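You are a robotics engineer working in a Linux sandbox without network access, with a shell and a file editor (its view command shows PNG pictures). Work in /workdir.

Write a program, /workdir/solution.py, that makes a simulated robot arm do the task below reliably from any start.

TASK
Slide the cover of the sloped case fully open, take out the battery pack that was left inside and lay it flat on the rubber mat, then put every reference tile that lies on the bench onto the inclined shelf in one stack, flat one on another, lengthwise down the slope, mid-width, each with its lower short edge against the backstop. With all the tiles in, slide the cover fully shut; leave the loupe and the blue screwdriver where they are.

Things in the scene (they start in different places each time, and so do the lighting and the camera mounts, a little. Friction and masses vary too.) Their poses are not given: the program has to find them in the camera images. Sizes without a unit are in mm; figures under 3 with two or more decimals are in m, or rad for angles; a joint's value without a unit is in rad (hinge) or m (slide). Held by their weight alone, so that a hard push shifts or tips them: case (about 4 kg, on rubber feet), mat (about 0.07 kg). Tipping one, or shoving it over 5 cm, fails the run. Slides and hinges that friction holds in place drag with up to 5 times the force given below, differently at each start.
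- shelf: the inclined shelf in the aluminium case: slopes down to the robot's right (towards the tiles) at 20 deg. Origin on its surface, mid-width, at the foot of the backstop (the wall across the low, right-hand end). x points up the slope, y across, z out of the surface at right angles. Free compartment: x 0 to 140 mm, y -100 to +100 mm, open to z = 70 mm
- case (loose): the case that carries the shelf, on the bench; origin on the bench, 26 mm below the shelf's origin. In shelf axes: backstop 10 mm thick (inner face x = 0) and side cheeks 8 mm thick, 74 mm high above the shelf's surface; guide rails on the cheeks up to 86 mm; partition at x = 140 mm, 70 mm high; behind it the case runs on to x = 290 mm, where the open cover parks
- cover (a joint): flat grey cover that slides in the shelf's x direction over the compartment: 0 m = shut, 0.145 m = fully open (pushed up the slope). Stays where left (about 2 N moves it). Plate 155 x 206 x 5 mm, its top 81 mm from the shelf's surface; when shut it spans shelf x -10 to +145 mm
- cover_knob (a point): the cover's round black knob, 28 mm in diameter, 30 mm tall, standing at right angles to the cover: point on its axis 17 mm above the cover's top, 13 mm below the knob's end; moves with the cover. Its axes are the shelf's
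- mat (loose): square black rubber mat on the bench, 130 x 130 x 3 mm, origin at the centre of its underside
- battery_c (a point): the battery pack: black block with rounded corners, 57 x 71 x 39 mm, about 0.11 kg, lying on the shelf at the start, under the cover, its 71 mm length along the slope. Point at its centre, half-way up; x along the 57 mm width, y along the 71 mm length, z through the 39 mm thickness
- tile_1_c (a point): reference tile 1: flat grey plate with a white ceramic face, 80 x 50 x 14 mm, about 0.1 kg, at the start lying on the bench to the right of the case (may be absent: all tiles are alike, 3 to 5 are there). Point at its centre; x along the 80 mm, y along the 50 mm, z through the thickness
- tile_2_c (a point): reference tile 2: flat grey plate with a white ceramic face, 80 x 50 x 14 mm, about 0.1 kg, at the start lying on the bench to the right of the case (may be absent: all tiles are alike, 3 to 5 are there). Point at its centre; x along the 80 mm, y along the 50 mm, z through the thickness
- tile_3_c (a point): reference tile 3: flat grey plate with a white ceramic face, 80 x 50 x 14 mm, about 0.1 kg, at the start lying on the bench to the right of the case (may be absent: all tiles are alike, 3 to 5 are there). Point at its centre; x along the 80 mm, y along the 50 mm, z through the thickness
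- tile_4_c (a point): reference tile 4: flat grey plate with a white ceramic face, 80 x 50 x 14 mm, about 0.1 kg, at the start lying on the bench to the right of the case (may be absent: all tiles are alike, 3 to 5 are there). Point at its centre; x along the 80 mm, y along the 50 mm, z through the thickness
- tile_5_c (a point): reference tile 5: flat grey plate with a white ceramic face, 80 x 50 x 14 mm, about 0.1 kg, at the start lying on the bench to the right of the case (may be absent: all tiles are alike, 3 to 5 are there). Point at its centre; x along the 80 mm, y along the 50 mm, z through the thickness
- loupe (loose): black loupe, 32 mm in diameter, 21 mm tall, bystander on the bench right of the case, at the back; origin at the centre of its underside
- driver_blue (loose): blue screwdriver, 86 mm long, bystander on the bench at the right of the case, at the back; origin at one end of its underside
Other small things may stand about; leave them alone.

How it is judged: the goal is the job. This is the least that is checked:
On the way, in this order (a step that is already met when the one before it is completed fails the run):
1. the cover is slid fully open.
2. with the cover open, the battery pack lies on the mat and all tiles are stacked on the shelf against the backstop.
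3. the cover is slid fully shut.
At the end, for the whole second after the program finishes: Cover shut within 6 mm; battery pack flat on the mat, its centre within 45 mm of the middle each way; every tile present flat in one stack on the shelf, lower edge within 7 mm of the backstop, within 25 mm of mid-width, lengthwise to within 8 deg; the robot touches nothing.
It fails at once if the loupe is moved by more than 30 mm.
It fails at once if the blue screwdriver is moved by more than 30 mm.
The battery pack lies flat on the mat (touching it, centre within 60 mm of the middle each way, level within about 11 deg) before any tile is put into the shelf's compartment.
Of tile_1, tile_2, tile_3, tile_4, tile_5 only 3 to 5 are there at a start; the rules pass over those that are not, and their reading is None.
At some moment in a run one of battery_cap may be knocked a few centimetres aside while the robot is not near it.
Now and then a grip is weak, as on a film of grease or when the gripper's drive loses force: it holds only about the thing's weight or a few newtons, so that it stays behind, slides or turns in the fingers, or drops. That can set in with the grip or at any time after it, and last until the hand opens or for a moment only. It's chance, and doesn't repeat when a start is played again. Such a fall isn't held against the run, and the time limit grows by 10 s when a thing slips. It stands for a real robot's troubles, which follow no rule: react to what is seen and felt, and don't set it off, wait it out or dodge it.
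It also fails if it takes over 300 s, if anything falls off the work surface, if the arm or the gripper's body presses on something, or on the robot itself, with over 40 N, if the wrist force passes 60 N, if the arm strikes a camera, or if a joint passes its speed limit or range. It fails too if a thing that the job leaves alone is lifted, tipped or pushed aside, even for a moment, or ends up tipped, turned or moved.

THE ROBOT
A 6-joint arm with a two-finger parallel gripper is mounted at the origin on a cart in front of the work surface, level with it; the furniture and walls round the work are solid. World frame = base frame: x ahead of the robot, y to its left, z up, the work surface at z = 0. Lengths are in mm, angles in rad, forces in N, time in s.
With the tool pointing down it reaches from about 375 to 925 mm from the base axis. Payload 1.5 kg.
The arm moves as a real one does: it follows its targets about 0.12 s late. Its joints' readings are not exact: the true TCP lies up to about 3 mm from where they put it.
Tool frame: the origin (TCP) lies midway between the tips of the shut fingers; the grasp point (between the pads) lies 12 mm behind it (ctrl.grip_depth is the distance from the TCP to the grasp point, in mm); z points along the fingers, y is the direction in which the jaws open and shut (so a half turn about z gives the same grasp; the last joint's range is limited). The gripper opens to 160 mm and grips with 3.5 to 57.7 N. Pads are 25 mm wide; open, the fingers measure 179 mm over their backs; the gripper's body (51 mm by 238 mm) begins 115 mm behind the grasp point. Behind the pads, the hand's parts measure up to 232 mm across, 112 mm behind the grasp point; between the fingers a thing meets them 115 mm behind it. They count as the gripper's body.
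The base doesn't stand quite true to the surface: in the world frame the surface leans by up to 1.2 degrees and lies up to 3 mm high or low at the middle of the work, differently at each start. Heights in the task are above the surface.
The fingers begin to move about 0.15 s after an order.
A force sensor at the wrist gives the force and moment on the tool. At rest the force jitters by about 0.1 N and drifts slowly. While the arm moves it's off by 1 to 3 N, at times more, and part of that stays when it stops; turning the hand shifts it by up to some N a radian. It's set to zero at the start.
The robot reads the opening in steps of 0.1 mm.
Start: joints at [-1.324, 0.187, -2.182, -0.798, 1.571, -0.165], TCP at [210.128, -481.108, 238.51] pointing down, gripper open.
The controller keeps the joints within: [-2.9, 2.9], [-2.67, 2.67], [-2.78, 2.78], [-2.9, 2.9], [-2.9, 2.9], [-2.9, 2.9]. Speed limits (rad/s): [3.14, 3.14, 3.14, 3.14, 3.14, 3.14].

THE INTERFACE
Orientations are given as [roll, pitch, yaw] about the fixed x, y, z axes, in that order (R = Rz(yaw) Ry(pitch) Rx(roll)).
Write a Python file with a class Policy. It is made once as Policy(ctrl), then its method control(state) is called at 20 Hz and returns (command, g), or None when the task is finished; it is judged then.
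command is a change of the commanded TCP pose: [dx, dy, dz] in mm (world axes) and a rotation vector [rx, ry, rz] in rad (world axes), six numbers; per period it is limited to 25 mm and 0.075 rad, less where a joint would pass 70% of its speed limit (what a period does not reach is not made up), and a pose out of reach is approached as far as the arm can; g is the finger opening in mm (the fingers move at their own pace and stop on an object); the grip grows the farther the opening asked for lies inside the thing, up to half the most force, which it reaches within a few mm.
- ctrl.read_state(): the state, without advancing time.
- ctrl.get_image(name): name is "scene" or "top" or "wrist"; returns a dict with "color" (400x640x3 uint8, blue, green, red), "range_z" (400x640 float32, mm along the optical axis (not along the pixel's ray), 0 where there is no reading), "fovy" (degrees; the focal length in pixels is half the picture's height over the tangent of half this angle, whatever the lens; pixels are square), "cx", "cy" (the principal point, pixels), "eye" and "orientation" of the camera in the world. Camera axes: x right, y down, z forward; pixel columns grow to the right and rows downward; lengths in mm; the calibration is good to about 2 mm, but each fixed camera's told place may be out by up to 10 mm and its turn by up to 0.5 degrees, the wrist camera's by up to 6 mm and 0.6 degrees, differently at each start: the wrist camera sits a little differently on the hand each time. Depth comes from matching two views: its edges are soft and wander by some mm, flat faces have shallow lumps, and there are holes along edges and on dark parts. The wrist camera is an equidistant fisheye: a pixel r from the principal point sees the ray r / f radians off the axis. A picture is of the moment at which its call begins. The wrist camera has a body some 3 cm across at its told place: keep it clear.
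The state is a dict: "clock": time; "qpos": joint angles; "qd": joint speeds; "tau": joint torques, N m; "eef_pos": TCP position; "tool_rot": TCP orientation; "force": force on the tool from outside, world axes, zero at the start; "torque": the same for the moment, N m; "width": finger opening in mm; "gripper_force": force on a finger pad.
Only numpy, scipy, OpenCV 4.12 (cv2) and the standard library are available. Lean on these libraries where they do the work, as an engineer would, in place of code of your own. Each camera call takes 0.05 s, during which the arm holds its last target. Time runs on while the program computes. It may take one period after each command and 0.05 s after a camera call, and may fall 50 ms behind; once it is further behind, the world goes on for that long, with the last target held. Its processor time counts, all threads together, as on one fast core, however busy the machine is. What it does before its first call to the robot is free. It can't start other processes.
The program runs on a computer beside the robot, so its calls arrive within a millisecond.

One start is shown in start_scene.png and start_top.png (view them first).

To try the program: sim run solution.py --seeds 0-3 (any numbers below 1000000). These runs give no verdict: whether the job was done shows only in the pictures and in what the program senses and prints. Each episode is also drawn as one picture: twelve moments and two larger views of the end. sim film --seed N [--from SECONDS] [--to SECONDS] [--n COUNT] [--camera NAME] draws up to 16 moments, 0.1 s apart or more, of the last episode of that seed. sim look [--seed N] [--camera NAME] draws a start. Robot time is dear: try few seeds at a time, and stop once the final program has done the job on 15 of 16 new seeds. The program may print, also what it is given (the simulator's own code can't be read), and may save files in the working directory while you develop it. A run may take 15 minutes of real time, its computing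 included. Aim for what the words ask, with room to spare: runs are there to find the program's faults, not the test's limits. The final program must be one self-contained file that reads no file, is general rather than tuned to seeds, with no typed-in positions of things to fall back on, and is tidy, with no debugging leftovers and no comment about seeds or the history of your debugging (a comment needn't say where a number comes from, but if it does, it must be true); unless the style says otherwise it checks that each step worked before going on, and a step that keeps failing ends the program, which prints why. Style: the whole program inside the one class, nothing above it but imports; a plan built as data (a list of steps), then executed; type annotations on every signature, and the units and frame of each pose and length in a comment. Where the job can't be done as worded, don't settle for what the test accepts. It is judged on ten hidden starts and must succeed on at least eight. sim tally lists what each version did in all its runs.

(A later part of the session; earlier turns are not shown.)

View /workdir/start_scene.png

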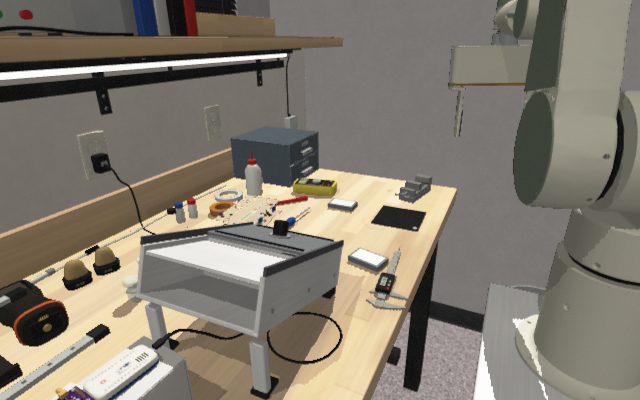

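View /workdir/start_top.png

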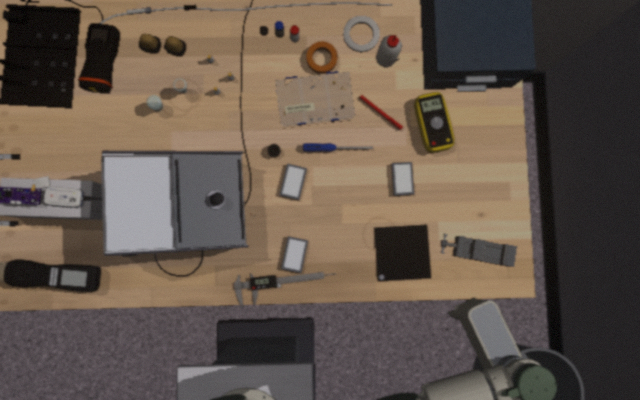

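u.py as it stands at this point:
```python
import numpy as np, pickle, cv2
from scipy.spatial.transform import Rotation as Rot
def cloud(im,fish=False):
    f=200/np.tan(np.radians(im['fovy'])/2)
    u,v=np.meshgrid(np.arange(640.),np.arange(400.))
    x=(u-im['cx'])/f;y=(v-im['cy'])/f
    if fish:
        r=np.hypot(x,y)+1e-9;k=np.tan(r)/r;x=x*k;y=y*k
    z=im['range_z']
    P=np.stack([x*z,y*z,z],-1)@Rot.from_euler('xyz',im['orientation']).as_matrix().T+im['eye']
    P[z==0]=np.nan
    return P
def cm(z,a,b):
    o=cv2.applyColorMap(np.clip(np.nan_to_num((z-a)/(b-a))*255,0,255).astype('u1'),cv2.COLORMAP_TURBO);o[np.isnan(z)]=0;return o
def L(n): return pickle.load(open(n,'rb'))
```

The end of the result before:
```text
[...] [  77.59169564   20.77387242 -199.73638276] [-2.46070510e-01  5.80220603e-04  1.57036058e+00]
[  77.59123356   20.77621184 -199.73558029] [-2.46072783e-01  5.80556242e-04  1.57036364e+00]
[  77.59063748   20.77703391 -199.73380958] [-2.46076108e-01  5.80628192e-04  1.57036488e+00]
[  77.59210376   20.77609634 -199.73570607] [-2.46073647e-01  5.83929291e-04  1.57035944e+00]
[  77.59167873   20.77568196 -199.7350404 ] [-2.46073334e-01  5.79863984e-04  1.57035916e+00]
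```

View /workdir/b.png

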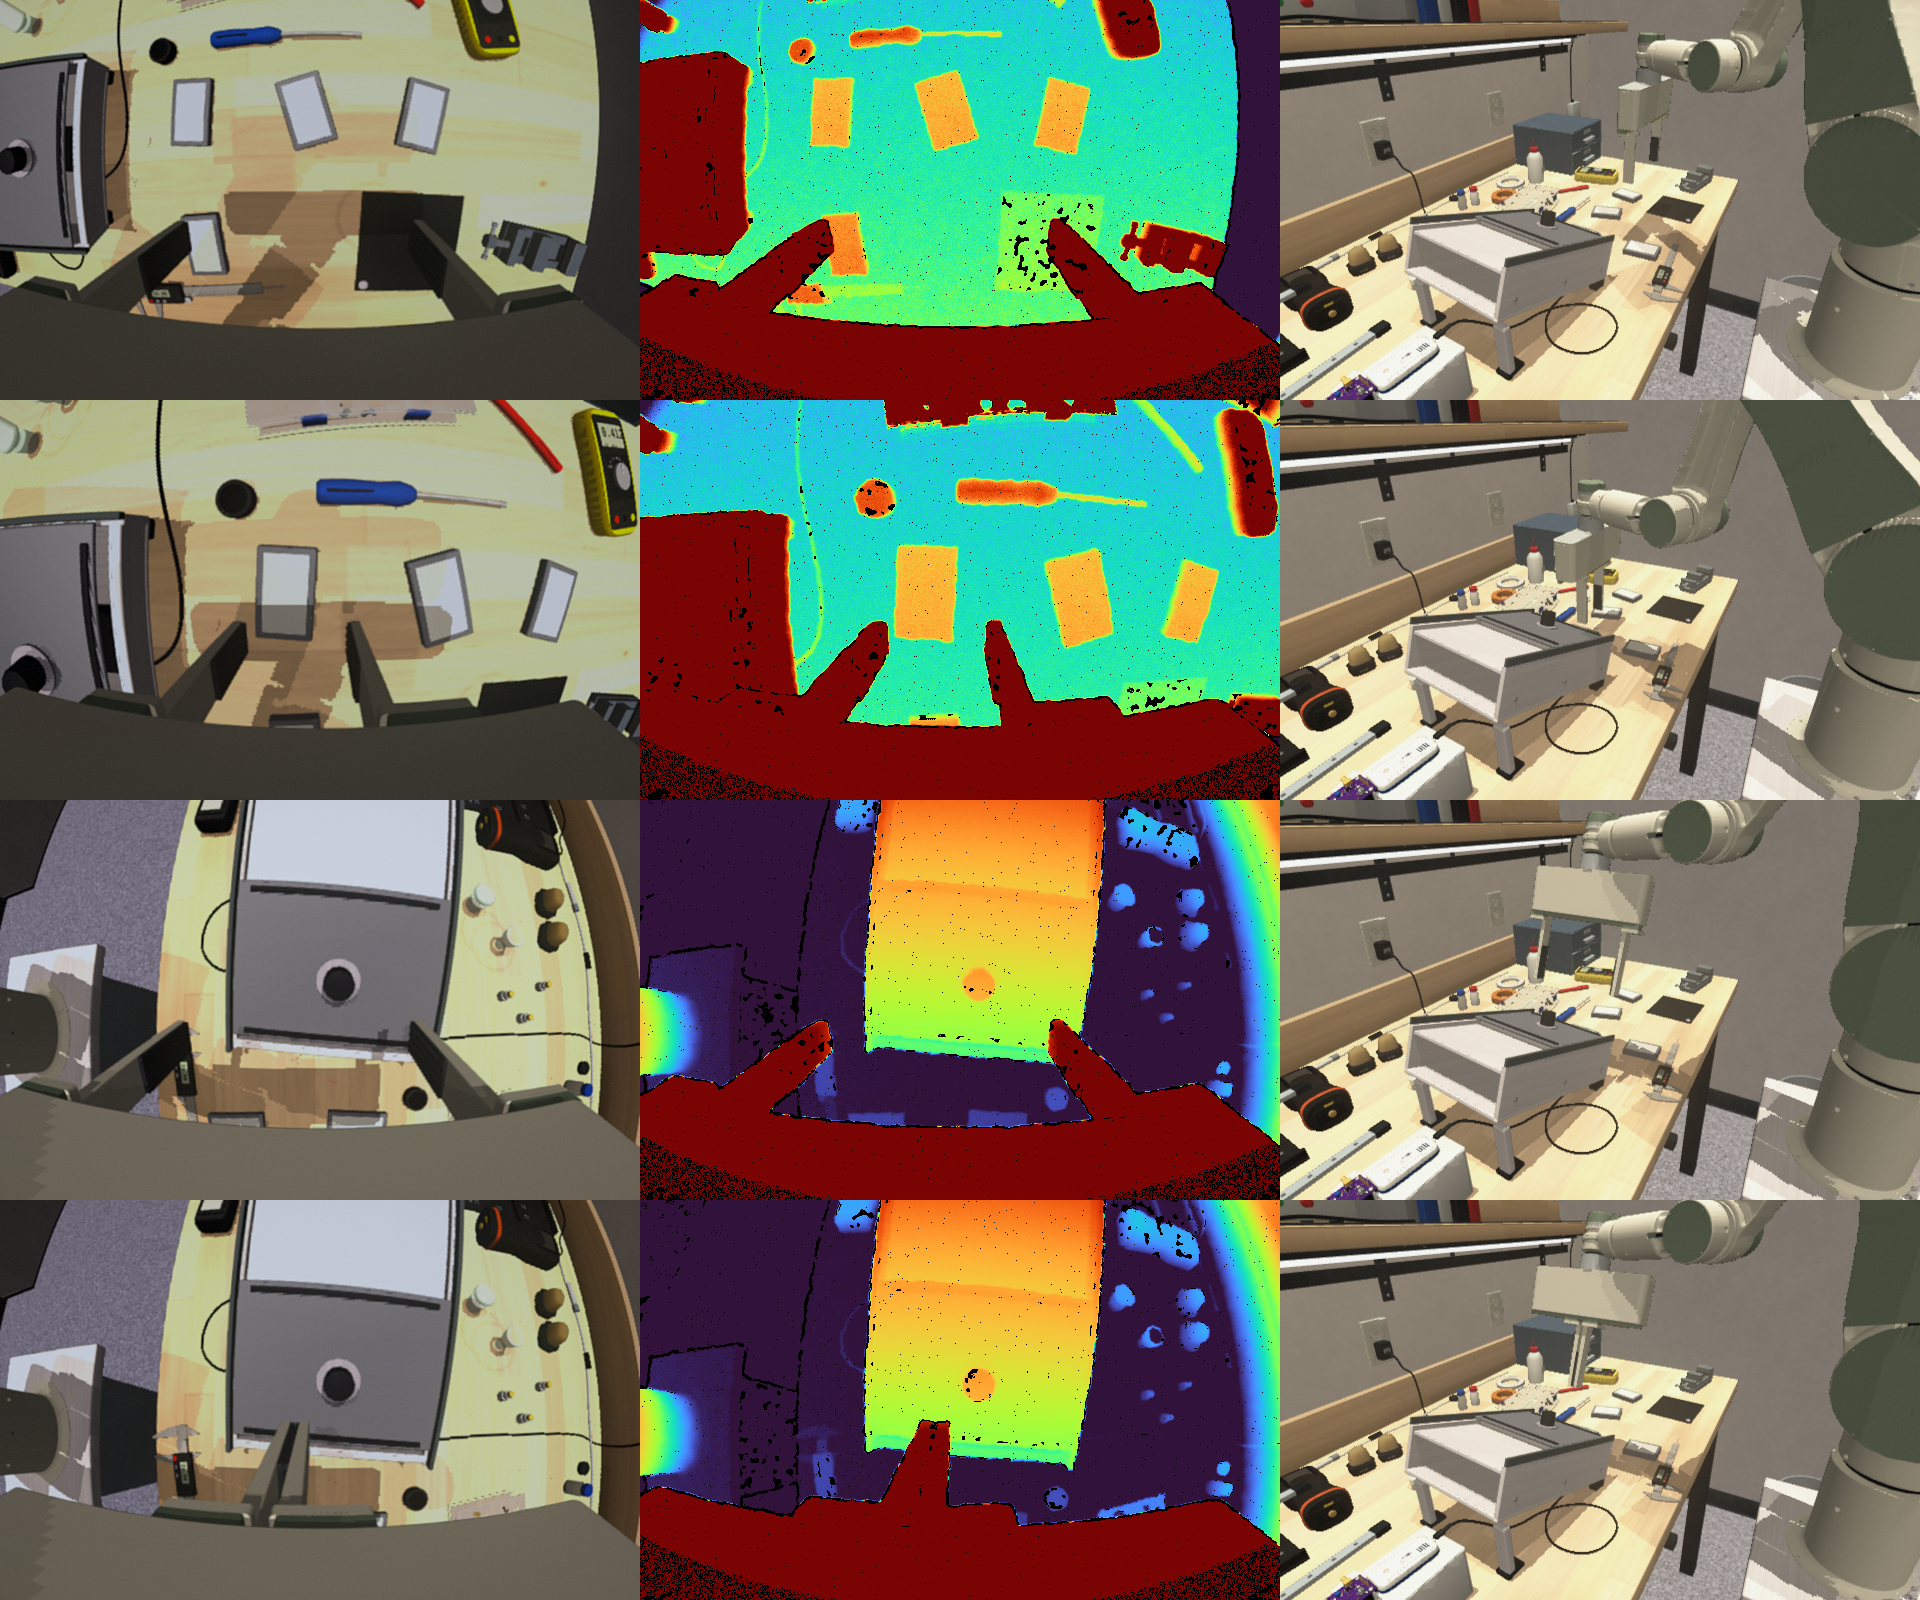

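```bash
cd /workdir; cat > t2.py <<'E'
from u import *
D,log=L('d/w.pkl')
def plot(Q,i,j,lo,hi,s=3):
    W=int((hi[0]-lo[0])*s);H=int((hi[1]-lo[1])*s);im=np.full((H,W,3),255,'u1')
    for x in range(-300,400,10):
        c=(150,150,255) if x%50==0 else (230,230,230)
        cv2.line(im,(int((x-lo[0])*s),0),(int((x-lo[0])*s),H),c);cv2.line(im,(0,int((hi[1]-x)*s)),(W,int((hi[1]-x)*s)),c)
    u=((Q[:,i]-lo[0])*s).astype(int);v=((hi[1]-Q[:,j])*s).astype(int);m=(u>=0)&(u<W)&(v>=0)&(v<H);im[v[m],u[m]]=0;return im
def plane(Q):
    w=np.ones(len(Q),bool)
    for t in (10,5,3,2,2):
        c=np.linalg.lstsq(np.c_[Q[w,:2],np.ones(w.sum())],Q[w,2],rcond=None)[0];r=Q[:,2]-Q[:,:2]@c[:2]-c[2];w=abs(r)<t
    return c,r[w].std()
if __name__=='__main__':
  for st,w,s in D:
    P=cloud(w,1).reshape(-1,3);P=P[np.isfinite(P[:,0])];c,sd=plane(P[(abs(P[:,2])<20)&(P[:,0]>330)&(np.linalg.norm(P[:,:2]-w['eye'][:2],axis=1)<300)]);print(c,sd,c@[520,-120,1])
  st,w,s=D[3];P=cloud(w,1).reshape(-1,3);P=P[np.isfinite(P[:,0])]
  Q=P[(abs(P[:,0]-540)<70)&(abs(P[:,1]-75)<20)&(P[:,2]<190)];c,sd=plane(Q);n=np.r_[-c[:2],1];n/=np.linalg.norm(n);print(n,sd)
  a=np.radians(90-4.3);y=np.array([-np.sin(a),np.cos(a),0]);y-=n*(y@n);y/=np.linalg.norm(y);x=np.cross(y,n)
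  S=(P-[540,40,c@[540,40,1]])@np.c_[x,y,n]+[50,0,81]
  T=Rot.from_euler('xyz',st['tool_rot']).inv().apply(P-st['eef_pos'])
  st,w,s=D[4];P=cloud(w,1).reshape(-1,3);P=P[np.isfinite(P[:,0])];T2=Rot.from_euler('xyz',st['tool_rot']).inv().apply(P-st['eef_pos'])
  T=np.r_[T,T2];T=T[T[:,2]<15]
  cv2.imwrite('a.png',np.vstack([plot(S[abs(S[:,1])<60],0,2,(-50,30),(350,130)),plot(S[abs(S[:,0]-70)<40],1,2,(-200,30),(200,130)),plot(S[abs(S[:,0]-220)<40],1,2,(-200,50),(200,100)),np.hstack([plot(T,1,2,(-140,-140),(140,20)),plot(T,0,2,(-60,-140),(60,20))])]))
E
python3 t2.py
```

View /workdir/a.png

```text
[-1.43459351e-02 -5.13035411e-05  6.62921046e+00] 0.7823997284644573 -0.8245193485583693
[-1.42432526e-02  2.37493044e-04  6.36952119e+00] 0.7168907963814825 -1.065469339407402
[-1.46321641e-02 -1.87854228e-03  5.94569758e+00] 0.7992822301529272 -1.4376026850079198
[-9.83836932e-03 -3.49096370e-03  4.12305556e+00] 0.8026507563470076 -0.5739808400206847
[-9.84940811e-03 -3.62346284e-03  4.15479909e+00] 0.8053828447503567 -0.5320775813459804
[-0.02081451 -0.33576687  0.94171512] 0.7547934511325564
```

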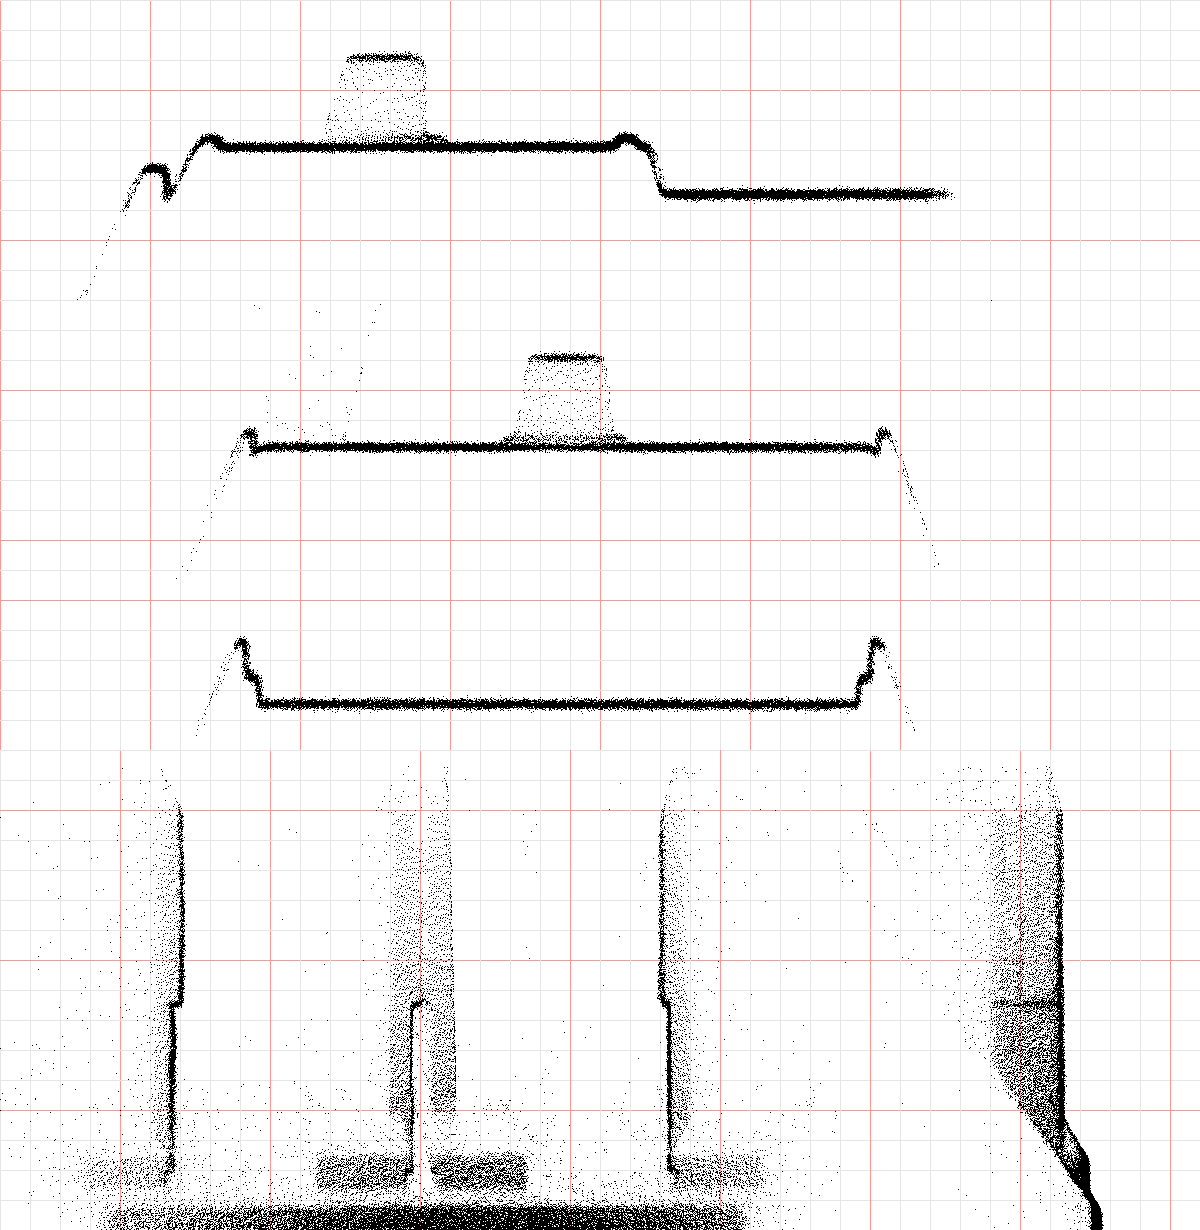

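```bash
cd /workdir; cat > t3.py <<'E'
from t2 import *
o=[]
for i in range(8):
    d=L(f'd/c{i}.pkl');st=d['st'];P=cloud(d['wrist'],1).reshape(-1,3);P=P[np.isfinite(P[:,0])]
    T=Rot.from_euler('xyz',st['tool_rot']).inv().apply(P-st['eef_pos'])
    r=[]
    for s in(-1,1):
        F=T[(T[:,2]>-55)&(T[:,2]<-10)&(abs(T[:,1]*s-83)<16)&(abs(T[:,0])<25)]
        x0=np.percentile(F[:,0],80)
        y=np.median(F[(F[:,0]<x0-5)&(F[:,0]>x0-18),1]);x=np.median(F[abs((F[:,1]-y)*s-4.5)<2,0])
        G=T[(abs(T[:,0]-x+10)<6)&(abs(T[:,2]+65)<12)&(abs((T[:,1]-y)*s-1.5)<.7)]
        H=T[(abs(T[:,0]-x+8)<9)&(abs(T[:,2])<25)&(abs((T[:,1]-y)*s)<.7)]
        K=T[(abs(T[:,0]-x-4)<2)&(abs(T[:,2]+125)<15)&(abs((T[:,1]-y)*s-15)<8)]
        B=T[(abs(T[:,1])<50)&(T[:,2]<-120)&(T[:,2]>-160)]
        r+=[x,y-80*s,np.median(G[:,2]),np.percentile(H[:,2],97)]
    print(i,np.round(r,1),np.percentile(B[:,2],98).round(1),np.median(B[:,0]).round(1))
    o.append(np.hstack([plot(T[T[:,1]<-60],1,2,(-105,-170),(-65,20)),plot(T,0,2,(-20,-170),(40,20))]))
cv2.imwrite('a.png',np.vstack([np.hstack(o[:4]),np.hstack(o[4:])]))
E
python3 t3.py
```

View /workdir/a.png

```text
0 [  8.5   2.  -72.   -8.    9.3   2.4 -69.7  -6.1] -137.8 21.0
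1 [  9.6  -3.1 -69.   -7.4  10.6  -4.  -69.7  -8.2] -137.3 22.2
2 [  8.4   1.5 -67.8  -3.2   7.9   1.4 -69.7  -5.9] -135.4 20.0
3 [ 12.5   0.1 -71.7  -7.7  12.4   0.8 -71.1  -7.4] -138.8 24.6
4 [ 12.9   0.6 -64.5  -0.9  14.    0.6 -65.1  -2.5] -132.6 25.8
5 [ 16.7   1.4 -65.8  -2.7  16.    2.  -66.4  -5.7] -134.5 28.4
6 [ 11.6   2.6 -72.9 -11.5  12.3   2.1 -73.3 -10.5] -140.3 24.2
7 [ 10.9  -1.  -69.9  -5.7  12.4  -1.  -71.4  -7.9] -137.8 24.5
```

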